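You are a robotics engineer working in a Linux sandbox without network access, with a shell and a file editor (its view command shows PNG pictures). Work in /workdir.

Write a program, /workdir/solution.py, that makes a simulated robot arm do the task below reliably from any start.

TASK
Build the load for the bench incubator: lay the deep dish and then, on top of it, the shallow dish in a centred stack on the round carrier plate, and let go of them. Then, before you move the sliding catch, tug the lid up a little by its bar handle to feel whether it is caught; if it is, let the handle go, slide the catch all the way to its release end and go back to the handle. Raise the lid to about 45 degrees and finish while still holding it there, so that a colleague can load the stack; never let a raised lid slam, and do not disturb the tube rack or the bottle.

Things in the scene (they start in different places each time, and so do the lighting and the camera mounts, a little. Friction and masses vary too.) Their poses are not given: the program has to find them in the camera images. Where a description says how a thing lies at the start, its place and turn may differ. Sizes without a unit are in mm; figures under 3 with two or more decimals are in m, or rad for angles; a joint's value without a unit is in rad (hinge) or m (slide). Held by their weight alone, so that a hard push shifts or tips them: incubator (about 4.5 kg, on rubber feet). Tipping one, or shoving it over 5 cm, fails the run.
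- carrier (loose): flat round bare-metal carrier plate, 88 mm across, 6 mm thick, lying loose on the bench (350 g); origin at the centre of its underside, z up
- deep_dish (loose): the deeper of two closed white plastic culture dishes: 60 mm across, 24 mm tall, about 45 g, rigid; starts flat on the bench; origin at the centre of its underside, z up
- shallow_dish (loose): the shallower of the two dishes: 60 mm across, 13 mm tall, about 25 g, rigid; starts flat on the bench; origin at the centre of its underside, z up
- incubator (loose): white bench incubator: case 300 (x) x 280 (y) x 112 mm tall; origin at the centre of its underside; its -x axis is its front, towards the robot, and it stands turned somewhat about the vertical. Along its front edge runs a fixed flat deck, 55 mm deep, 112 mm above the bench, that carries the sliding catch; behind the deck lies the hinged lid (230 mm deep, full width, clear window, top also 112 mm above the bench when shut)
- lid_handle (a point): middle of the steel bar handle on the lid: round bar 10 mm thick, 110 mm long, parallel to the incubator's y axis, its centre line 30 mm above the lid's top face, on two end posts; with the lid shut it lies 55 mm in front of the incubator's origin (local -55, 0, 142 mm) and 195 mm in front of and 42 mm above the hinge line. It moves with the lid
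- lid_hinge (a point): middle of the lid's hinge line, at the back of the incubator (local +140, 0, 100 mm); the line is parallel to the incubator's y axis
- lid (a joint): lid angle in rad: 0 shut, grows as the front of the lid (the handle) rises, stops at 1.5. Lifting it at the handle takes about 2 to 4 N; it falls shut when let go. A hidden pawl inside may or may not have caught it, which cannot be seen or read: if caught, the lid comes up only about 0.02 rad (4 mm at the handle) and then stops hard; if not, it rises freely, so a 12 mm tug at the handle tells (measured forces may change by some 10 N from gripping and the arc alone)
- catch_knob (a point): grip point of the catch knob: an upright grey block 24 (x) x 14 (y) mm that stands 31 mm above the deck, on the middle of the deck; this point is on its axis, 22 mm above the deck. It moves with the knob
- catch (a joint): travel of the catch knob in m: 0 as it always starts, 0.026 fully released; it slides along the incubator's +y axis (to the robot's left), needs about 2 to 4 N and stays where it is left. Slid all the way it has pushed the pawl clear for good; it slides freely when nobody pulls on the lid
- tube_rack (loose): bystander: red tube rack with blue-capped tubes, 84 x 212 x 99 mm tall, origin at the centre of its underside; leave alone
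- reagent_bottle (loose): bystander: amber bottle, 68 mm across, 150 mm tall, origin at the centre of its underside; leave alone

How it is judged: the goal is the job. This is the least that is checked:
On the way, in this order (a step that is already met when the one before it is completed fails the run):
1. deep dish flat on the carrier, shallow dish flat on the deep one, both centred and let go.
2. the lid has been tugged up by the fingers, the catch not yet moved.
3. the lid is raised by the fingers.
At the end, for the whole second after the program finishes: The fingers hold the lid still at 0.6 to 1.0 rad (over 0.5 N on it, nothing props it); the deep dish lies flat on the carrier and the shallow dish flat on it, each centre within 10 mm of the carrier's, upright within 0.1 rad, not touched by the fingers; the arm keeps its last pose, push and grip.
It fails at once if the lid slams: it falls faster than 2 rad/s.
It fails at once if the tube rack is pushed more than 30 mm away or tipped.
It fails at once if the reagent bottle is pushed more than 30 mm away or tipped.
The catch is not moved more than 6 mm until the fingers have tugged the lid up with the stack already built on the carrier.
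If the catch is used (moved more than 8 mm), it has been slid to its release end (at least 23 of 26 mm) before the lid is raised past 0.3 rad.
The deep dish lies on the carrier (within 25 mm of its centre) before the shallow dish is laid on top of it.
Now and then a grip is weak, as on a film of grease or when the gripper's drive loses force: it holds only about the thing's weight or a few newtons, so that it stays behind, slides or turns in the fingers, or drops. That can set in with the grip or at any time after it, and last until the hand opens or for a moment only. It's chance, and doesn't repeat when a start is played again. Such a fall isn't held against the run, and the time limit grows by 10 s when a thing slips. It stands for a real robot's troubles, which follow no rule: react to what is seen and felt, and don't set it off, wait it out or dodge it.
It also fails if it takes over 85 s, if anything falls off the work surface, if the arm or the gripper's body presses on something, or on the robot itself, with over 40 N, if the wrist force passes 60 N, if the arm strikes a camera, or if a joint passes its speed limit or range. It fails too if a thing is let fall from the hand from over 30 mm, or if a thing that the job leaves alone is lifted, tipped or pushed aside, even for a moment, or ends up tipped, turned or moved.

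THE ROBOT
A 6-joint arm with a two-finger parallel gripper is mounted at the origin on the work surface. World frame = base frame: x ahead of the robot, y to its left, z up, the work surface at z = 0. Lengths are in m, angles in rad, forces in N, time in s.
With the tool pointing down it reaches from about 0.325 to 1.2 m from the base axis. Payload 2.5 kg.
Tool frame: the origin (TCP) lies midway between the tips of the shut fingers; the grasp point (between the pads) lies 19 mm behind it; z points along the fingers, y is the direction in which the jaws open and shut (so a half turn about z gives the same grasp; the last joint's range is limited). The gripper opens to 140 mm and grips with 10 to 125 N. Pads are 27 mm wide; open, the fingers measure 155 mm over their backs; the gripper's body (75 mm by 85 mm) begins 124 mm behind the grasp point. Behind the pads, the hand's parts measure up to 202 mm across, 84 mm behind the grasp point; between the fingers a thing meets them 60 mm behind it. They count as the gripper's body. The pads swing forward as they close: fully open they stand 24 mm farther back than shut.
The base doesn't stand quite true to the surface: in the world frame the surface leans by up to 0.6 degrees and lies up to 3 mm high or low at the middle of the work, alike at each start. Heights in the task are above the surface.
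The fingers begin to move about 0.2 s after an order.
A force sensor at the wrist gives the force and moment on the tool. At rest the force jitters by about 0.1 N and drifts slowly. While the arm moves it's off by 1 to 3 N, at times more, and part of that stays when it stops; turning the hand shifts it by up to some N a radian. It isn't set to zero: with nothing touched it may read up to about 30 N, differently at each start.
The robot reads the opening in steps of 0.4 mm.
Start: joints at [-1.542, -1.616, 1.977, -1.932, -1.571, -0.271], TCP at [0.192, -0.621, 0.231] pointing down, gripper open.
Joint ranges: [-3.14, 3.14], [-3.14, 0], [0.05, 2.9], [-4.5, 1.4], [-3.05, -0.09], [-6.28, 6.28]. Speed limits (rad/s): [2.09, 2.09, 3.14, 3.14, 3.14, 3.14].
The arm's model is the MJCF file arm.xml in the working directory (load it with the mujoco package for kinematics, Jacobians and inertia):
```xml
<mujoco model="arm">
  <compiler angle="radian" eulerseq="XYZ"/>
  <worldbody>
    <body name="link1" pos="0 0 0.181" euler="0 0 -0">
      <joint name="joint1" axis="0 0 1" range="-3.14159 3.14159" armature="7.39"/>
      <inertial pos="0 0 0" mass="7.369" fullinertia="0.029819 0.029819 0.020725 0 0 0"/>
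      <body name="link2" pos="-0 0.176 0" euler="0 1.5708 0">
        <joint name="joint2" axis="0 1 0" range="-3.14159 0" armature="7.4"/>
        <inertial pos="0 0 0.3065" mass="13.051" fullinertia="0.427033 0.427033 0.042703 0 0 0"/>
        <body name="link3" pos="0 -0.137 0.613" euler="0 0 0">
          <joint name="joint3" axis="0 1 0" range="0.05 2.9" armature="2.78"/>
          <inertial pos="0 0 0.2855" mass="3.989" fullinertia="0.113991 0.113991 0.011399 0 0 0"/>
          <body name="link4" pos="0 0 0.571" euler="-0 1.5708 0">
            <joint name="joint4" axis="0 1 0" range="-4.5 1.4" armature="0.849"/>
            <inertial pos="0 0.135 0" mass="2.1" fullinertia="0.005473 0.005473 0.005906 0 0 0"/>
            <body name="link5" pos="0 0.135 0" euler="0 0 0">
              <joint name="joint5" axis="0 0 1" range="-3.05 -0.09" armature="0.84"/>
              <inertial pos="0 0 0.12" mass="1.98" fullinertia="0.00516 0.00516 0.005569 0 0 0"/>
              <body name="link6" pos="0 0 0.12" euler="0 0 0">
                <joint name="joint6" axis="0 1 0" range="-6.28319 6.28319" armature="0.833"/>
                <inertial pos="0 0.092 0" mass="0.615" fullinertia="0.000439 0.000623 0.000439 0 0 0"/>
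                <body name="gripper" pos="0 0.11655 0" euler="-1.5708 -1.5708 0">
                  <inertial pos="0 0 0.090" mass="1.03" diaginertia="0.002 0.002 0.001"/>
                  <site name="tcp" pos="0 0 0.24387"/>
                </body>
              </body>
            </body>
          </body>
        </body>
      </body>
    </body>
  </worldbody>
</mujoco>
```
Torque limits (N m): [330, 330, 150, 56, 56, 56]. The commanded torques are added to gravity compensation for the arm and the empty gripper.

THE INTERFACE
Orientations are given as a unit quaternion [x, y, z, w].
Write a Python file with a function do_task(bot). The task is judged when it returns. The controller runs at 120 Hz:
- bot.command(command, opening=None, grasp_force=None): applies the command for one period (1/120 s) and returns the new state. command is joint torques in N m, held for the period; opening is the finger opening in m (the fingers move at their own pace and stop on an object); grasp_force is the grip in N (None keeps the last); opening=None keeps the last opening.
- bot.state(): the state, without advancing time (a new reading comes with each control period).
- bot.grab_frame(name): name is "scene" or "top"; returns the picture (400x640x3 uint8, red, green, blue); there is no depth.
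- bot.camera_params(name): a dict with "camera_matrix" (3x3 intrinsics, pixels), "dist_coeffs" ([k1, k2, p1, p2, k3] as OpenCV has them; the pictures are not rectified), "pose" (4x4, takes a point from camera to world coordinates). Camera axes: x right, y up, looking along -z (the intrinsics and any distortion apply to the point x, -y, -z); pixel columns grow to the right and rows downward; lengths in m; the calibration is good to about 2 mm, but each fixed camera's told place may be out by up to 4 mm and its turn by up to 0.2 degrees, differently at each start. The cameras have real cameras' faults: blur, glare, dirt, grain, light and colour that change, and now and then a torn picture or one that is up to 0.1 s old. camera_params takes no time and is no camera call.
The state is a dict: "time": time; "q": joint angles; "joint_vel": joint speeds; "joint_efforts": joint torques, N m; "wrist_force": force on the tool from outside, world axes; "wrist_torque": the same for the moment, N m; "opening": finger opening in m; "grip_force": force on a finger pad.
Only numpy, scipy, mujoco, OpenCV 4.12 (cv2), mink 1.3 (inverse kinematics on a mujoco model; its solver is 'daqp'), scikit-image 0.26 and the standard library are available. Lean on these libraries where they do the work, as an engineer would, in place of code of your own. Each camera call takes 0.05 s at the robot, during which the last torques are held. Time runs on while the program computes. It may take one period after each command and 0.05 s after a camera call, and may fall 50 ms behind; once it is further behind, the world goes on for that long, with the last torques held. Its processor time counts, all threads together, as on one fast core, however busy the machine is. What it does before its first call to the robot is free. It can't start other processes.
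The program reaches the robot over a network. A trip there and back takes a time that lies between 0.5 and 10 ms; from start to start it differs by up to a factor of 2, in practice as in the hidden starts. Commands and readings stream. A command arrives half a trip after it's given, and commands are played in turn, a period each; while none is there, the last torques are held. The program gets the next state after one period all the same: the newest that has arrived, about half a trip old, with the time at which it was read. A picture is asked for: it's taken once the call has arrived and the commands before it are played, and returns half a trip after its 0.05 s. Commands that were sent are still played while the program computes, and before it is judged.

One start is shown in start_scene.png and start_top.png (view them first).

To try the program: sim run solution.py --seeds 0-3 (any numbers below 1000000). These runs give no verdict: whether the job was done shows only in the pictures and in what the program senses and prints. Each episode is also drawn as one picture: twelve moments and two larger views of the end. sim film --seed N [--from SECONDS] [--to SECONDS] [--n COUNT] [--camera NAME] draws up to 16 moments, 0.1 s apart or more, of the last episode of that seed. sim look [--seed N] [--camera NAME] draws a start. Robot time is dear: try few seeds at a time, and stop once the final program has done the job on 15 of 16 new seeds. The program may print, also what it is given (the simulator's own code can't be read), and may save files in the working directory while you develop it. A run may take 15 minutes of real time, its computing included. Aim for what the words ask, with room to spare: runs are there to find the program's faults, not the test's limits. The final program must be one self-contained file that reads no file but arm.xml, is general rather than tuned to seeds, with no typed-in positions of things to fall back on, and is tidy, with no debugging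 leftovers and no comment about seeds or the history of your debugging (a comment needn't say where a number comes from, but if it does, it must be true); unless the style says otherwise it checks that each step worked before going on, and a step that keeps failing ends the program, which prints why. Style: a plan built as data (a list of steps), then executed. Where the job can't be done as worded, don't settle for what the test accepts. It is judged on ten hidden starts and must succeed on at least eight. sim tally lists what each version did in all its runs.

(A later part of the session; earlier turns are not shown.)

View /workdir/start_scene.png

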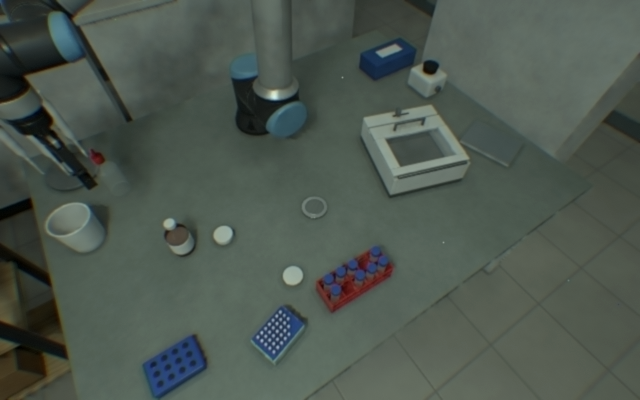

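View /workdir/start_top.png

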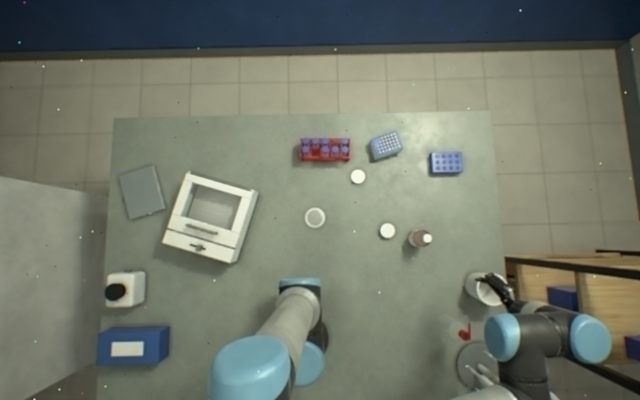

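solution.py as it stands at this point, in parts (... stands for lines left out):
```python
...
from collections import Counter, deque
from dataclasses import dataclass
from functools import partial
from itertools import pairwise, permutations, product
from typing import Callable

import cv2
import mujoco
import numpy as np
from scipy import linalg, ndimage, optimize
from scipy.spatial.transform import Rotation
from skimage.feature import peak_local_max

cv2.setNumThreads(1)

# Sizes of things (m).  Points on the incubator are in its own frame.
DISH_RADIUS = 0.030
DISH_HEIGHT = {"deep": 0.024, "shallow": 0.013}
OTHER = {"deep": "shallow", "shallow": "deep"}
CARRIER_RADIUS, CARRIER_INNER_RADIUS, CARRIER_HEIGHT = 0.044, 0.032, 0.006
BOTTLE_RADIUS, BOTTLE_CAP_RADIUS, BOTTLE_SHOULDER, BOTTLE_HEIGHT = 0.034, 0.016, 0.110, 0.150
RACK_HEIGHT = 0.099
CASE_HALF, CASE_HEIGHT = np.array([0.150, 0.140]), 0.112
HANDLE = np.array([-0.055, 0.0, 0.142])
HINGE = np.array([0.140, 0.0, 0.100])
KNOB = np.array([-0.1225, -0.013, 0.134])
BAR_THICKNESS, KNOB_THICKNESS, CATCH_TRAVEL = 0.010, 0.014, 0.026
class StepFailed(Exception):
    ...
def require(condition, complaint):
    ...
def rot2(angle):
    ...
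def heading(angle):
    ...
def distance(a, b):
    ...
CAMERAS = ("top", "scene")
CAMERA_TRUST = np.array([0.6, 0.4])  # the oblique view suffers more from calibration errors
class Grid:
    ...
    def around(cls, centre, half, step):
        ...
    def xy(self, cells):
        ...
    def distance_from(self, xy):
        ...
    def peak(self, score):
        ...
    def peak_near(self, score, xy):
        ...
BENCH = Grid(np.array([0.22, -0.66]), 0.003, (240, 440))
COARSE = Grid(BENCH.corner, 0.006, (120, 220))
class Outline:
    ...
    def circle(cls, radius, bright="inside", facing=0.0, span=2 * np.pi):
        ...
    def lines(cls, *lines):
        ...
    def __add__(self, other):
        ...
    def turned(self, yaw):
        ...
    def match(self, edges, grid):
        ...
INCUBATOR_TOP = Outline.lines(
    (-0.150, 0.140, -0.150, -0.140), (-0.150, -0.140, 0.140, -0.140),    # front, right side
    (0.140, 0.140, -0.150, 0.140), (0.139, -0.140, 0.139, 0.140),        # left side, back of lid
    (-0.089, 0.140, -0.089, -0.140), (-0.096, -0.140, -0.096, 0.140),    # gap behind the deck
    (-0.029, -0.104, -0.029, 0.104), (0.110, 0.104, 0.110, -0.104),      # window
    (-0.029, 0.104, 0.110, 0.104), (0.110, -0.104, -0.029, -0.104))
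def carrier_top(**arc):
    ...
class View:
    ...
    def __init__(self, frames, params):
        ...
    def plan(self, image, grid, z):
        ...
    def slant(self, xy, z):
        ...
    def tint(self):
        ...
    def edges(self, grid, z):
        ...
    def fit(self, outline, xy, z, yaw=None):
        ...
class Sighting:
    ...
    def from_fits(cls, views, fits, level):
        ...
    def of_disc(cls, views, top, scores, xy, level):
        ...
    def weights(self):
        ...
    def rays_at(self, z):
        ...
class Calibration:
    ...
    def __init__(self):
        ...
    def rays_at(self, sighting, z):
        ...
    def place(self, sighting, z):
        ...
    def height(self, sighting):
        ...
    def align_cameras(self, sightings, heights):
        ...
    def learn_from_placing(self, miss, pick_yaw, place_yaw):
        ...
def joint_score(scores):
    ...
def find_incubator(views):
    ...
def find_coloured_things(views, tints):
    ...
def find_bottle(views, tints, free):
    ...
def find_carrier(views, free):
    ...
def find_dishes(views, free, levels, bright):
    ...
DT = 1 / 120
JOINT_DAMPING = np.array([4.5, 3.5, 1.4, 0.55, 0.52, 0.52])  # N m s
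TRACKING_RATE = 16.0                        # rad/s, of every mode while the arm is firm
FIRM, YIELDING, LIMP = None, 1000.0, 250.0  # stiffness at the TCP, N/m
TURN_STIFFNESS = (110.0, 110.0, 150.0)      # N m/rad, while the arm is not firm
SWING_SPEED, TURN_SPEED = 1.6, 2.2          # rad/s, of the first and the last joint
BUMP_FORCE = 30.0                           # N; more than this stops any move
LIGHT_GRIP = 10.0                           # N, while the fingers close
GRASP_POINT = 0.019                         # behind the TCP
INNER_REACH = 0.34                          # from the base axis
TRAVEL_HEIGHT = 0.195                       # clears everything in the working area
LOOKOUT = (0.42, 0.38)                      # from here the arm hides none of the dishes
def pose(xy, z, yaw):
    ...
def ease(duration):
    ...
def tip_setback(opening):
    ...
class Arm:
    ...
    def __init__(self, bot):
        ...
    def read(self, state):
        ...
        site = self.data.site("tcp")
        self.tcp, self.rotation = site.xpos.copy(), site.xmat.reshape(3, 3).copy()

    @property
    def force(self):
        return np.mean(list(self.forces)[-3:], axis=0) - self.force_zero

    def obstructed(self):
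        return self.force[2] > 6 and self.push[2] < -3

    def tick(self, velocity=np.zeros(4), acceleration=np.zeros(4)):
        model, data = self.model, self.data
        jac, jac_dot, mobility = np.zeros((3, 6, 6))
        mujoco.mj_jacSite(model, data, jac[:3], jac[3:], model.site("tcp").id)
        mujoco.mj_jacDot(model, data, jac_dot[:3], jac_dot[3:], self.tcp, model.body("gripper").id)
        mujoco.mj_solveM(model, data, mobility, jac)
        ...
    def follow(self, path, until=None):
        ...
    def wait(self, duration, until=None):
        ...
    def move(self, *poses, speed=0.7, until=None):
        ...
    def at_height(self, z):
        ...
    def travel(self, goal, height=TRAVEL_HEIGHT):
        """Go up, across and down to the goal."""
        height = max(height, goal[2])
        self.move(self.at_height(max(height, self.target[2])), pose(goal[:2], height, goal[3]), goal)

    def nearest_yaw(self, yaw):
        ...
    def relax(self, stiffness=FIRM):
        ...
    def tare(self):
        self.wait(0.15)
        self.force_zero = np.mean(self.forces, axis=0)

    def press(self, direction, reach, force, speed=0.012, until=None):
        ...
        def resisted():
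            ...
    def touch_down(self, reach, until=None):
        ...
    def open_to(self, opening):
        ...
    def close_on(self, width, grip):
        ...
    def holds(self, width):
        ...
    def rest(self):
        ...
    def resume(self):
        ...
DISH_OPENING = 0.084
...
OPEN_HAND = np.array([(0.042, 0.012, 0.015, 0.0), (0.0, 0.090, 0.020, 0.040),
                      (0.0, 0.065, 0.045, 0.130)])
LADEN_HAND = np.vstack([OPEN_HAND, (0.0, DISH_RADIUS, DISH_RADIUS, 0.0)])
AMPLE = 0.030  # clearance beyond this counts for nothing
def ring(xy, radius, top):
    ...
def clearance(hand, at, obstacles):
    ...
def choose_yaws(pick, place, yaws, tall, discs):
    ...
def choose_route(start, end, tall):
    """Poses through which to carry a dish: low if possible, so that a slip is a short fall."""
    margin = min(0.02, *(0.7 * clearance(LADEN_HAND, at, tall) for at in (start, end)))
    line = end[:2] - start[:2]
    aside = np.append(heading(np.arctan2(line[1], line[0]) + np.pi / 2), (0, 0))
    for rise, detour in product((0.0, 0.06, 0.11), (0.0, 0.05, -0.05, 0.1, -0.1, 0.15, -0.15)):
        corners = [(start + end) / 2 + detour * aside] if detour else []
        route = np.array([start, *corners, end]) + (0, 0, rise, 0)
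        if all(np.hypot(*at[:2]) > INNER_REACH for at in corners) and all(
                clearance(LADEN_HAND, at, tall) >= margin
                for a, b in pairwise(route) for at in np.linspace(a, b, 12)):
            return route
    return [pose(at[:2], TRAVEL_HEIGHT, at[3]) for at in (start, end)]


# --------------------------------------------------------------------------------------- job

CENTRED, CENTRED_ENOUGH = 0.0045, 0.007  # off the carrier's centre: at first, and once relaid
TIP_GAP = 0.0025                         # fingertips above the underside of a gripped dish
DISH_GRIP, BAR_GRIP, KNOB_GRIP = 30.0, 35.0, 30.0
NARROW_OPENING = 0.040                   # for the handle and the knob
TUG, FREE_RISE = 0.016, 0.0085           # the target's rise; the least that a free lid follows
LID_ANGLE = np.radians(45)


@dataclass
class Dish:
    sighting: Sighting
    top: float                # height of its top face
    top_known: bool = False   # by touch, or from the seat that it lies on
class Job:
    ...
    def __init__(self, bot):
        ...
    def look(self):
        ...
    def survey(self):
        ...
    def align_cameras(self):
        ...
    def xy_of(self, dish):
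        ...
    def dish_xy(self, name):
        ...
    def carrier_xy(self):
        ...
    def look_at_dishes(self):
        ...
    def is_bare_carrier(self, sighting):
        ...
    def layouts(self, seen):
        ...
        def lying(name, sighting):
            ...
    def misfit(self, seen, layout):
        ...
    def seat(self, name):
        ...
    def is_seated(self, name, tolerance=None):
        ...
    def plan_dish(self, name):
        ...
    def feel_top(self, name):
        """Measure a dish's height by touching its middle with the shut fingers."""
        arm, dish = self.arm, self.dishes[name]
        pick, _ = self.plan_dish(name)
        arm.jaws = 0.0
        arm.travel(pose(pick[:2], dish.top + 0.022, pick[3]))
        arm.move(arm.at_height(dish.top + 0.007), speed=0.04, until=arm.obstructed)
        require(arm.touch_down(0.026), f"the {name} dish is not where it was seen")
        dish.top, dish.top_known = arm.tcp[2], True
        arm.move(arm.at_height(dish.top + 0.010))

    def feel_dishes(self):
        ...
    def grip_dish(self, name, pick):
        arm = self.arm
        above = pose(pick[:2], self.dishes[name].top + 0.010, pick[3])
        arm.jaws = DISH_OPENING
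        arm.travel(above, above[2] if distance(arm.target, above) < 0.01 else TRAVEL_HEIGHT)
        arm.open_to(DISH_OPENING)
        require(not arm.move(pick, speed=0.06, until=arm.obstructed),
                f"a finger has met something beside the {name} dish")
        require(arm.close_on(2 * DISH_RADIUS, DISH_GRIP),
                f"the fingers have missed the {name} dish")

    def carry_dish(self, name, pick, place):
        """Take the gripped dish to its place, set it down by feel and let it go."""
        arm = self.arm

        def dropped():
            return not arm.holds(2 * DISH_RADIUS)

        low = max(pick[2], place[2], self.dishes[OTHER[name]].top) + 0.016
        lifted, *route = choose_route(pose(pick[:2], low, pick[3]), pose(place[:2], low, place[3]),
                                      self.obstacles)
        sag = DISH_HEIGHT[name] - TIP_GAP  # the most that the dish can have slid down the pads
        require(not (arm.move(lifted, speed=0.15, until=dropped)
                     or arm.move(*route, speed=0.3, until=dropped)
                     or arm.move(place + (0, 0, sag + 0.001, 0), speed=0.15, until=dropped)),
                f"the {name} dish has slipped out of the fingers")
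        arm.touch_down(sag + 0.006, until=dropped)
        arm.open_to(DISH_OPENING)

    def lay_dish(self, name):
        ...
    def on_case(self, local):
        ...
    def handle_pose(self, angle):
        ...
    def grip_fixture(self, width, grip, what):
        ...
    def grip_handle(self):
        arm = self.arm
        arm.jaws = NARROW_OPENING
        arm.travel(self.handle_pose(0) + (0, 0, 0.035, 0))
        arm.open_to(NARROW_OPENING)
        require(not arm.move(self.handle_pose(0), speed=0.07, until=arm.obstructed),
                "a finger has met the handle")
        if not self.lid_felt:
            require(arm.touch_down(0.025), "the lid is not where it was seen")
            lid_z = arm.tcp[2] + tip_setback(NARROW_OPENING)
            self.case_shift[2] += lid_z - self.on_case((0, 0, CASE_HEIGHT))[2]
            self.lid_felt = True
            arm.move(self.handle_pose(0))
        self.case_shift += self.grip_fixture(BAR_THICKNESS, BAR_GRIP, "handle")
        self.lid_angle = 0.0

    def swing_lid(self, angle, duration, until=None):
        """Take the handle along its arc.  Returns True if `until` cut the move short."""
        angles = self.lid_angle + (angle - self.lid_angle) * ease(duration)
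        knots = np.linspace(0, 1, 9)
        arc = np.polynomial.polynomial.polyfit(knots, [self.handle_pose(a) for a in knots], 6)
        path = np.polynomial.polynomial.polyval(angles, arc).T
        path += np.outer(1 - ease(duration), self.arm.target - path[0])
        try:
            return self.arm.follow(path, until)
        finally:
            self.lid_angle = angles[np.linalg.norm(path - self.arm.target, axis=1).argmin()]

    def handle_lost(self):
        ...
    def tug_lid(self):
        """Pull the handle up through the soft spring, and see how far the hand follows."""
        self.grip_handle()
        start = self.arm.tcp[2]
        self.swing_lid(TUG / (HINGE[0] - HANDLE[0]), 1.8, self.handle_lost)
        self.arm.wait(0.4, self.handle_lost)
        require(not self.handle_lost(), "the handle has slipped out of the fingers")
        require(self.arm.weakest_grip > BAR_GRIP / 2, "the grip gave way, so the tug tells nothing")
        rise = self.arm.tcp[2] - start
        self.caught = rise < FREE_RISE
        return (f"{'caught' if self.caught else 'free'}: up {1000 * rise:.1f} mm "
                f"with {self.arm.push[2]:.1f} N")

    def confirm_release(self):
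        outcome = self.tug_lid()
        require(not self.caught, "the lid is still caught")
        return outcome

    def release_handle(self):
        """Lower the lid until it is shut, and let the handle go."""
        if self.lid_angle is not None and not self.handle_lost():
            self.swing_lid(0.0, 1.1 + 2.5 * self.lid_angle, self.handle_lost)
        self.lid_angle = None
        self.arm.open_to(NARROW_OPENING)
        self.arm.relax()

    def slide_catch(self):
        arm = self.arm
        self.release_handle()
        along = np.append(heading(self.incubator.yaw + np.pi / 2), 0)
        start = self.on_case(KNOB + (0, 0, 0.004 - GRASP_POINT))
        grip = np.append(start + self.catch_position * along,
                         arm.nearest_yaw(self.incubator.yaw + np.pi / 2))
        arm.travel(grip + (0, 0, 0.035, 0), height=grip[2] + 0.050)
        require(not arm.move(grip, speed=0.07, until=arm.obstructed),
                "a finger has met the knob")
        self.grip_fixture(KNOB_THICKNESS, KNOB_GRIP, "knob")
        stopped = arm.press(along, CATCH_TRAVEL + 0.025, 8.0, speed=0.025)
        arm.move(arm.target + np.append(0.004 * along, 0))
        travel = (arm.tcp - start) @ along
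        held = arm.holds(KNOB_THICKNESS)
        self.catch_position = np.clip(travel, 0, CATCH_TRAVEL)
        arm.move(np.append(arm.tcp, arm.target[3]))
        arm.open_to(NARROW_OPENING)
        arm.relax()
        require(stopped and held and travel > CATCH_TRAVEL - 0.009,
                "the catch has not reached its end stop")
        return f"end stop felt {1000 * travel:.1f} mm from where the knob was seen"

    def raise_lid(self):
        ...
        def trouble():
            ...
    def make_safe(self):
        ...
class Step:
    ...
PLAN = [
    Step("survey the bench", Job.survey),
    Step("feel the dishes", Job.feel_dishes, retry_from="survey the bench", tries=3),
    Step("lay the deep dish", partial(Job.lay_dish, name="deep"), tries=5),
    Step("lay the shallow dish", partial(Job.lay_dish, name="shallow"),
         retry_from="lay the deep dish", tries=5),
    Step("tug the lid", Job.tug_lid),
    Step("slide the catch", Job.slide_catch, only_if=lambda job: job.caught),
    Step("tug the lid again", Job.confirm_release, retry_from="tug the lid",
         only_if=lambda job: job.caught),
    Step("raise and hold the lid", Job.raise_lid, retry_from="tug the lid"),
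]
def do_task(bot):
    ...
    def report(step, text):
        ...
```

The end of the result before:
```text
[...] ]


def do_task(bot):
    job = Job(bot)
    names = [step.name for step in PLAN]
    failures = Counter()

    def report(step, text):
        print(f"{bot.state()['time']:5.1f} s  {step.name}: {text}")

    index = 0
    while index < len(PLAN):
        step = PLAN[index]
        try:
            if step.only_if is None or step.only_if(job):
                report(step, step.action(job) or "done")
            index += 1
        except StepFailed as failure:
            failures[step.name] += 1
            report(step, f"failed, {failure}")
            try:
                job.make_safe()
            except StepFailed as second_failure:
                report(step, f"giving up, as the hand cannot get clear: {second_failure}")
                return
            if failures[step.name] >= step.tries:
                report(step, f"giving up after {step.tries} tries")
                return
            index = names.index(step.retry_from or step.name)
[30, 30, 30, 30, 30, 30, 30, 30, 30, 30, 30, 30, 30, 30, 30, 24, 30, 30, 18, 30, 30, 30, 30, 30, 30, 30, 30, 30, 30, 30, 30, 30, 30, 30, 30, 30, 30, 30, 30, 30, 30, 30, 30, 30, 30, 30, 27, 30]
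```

```bash
cd /workdir; python - <<'E'
s=open('solution.py').read()
def rep(a,b,n=1):
    global s
    assert s.count(a)==n,(a,s.count(a))
    s=s.replace(a,b)
def between(a,b,new):
    global s
    i=s.index(a); j=s.index(b,i); s=s[:i]+new+s[j:]
rep('''    def obstructed(self):
        return self.force[2] > 6 and self.push[2] < -3

''','')
rep('''        self.wait(0.15)
        self.force_zero = np.mean(self.forces, axis=0)
''','''        self.wait(0.2)
        self.force_zero = np.mean(self.forces, axis=0)

    def descend(self, goal):
        """Go down slowly to the goal.  Returns False if something is in the way."""
        self.tare()
        return not self.move(goal, speed=0.06,
                             until=lambda: self.force[2] > 6 and self.push[2] < -3)
''')
rep('''        self.move(self.at_height(max(height, self.target[2])), pose(goal[:2], height, goal[3]), goal)
''','''        self.move(self.at_height(max(height, self.target[2])), pose(goal[:2], height, goal[3]),
                  goal)
''')
rep('''        arm.travel(pose(pick[:2], dish.top + 0.022, pick[3]))
        arm.move(arm.at_height(dish.top + 0.007), speed=0.04, until=arm.obstructed)
        require(arm.touch_down(0.026),''','''        doubt = 0.017  # enough for the dish to be the other one
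        arm.travel(pose(pick[:2], dish.top + doubt, pick[3]))
        require(arm.touch_down(2 * doubt),''')
rep('''        require(not arm.move(pick, speed=0.06, until=arm.obstructed),
                f"a finger has met something beside the {name} dish")''','''        require(arm.descend(pick), f"a finger has met something beside the {name} dish")''')
rep('''        require(not arm.move(self.handle_pose(0), speed=0.07, until=arm.obstructed),
                "a finger has met the handle")''','''        require(arm.descend(self.handle_pose(0)), "a finger has met the handle")''')
rep('''        require(not arm.move(grip, speed=0.07, until=arm.obstructed),
                "a finger has met the knob")''','''        require(arm.descend(grip), "a finger has met the knob")''')
between("        self.grip_handle()\n        start =","    def confirm_release",'''        arm = self.arm

        def grip_failed():
            return self.handle_lost() or arm.weakest_grip < BAR_GRIP / 2

        self.grip_handle()
        start = arm.tcp[2]
        require(not (self.swing_lid(TUG / (HINGE[0] - HANDLE[0]), 1.8, grip_failed)
                     or arm.wait(0.4, grip_failed)),
                "the grip on the handle gave way, so the tug tells nothing")
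        rise = arm.tcp[2] - start
        self.caught = rise < FREE_RISE
        return (f"{'caught' if self.caught else 'free'}: up {1000 * rise:.1f} mm "
                f"with {arm.push[2]:.1f} N")

''')
rep('''        knots = np.linspace(0, 1, 9)
        arc = np.polynomial.polynomial.polyfit(knots, [self.handle_pose(a) for a in knots], 6)
        path = np.polynomial.polynomial.polyval(angles, arc).T
''','''        knots = np.linspace(0, 1, 11)
        path = interpolate.CubicSpline(knots, [self.handle_pose(a) for a in knots])(angles)
''')
rep("from scipy import linalg,","from scipy import interpolate, linalg,")
rep('''        if self.lid_angle is not None and not self.handle_lost():
''','''        if self.lid_angle and not self.handle_lost():
''')
rep('''    top: float                # height of its top face
    top_known: bool = False   # by touch''','''    top: float               # height of its top face
    top_known: bool = False  # by touch''')
open('solution.py','w').write(s)
E
grep -n "obstructed\|dbg" solution.py; awk 'length>100{print FILENAME": "FNR}' solution.py; sim run solution.py --seeds 100-103
```

```text
seed 100: ran (56.78 s, 0.82 s of it while the program computed)
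  peaks (forces smoothed over 0.04 s; joint_speed as a share of its limit): {'wrist_N': 7.99, 'joint_speed': 0.78}
  printed:
      1.2 s  survey the bench: done
      8.1 s  feel the dishes: done
     18.3 s  lay the deep dish: failed, the deep dish is not seated; it lies 348.0 mm off the carrier's centre
     24.4 s  lay the deep dish: failed, the deep dish is not where it was seen
     34.4 s  lay the deep dish: failed, the deep dish is not where it was seen
     44.4 s  lay the deep dish: failed, the deep dish is not where it was seen
     54.4 s  lay the deep dish: failed, the deep dish is not where it was seen
     55.5 s  lay the deep dish: giving up after 5 tries
seed 101: ran (59.3 s, 0.57 s of it while the program computed)
  peaks (forces smoothed over 0.04 s; joint_speed as a share of its limit): {'wrist_N': 14.29, 'joint_speed': 0.78}
  printed:
      1.2 s  survey the bench: done
      9.0 s  feel the dishes: done
     19.2 s  lay the deep dish: 0.7 mm off the carrier's centre
     30.7 s  lay the shallow dish: 0.8 mm off the carrier's centre
     38.6 s  tug the lid: caught: up 5.4 mm with 10.7 N
     46.8 s  slide the catch: end stop felt 26.9 mm from where the knob was seen
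     53.5 s  tug the lid again: free: up 11.8 mm with 3.9 N
     58.0 s  raise and hold the lid: held at 44 degrees
seed 102: ran (42.0 s, 0.68 s of it while the program computed)
  peaks (forces smoothed over 0.04 s; joint_speed as a share of its limit): {'wrist_N': 10.15, 'joint_speed': 0.81}
  printed:
      1.3 s  survey the bench: done
      8.4 s  feel the dishes: done
     18.5 s  lay the deep dish: 3.5 mm off the carrier's centre
     28.8 s  lay the shallow dish: 2.7 mm off the carrier's centre
     36.2 s  tug the lid: free: up 12.4 mm with 3.7 N
     40.7 s  raise and hold the lid: held at 44 degrees
seed 103: ran (50.17 s, 1.09 s of it while the program computed)
  peaks (forces smoothed over 0.04 s; joint_speed as a share of its limit): {'wrist_N': 8.29, 'joint_speed': 0.81}
  printed:
      1.2 s  survey the bench: done
      8.7 s  feel the dishes: done
     11.9 s  lay the deep dish: failed, the deep dish has slipped out of the fingers
     30.6 s  lay the deep dish: 3.2 mm off the carrier's centre
     41.0 s  lay the shallow dish: failed, the dishes are not both to be seen
     42.9 s  lay the deep dish: failed, the dishes are not both to be seen
     44.7 s  lay the deep dish: failed, the dishes are not both to be seen
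     46.6 s  lay the deep dish: failed, the dishes are not both to be seen
     48.5 s  lay the deep dish: failed, the dishes are not both to be seen
     48.9 s  lay the deep dish: giving up after 5 tries
seed 100 drawn, picture: /workdir/pics/film_41_100.png
seed 101 drawn, picture: /workdir/pics/film_41_101.png
seed 102 drawn, picture: /workdir/pics/film_41_102.png
seed 103 drawn, picture: /workdir/pics/film_41_103.png
4 run
```

View /workdir/pics/film_41_100.png

View /workdir/pics/film_41_103.png

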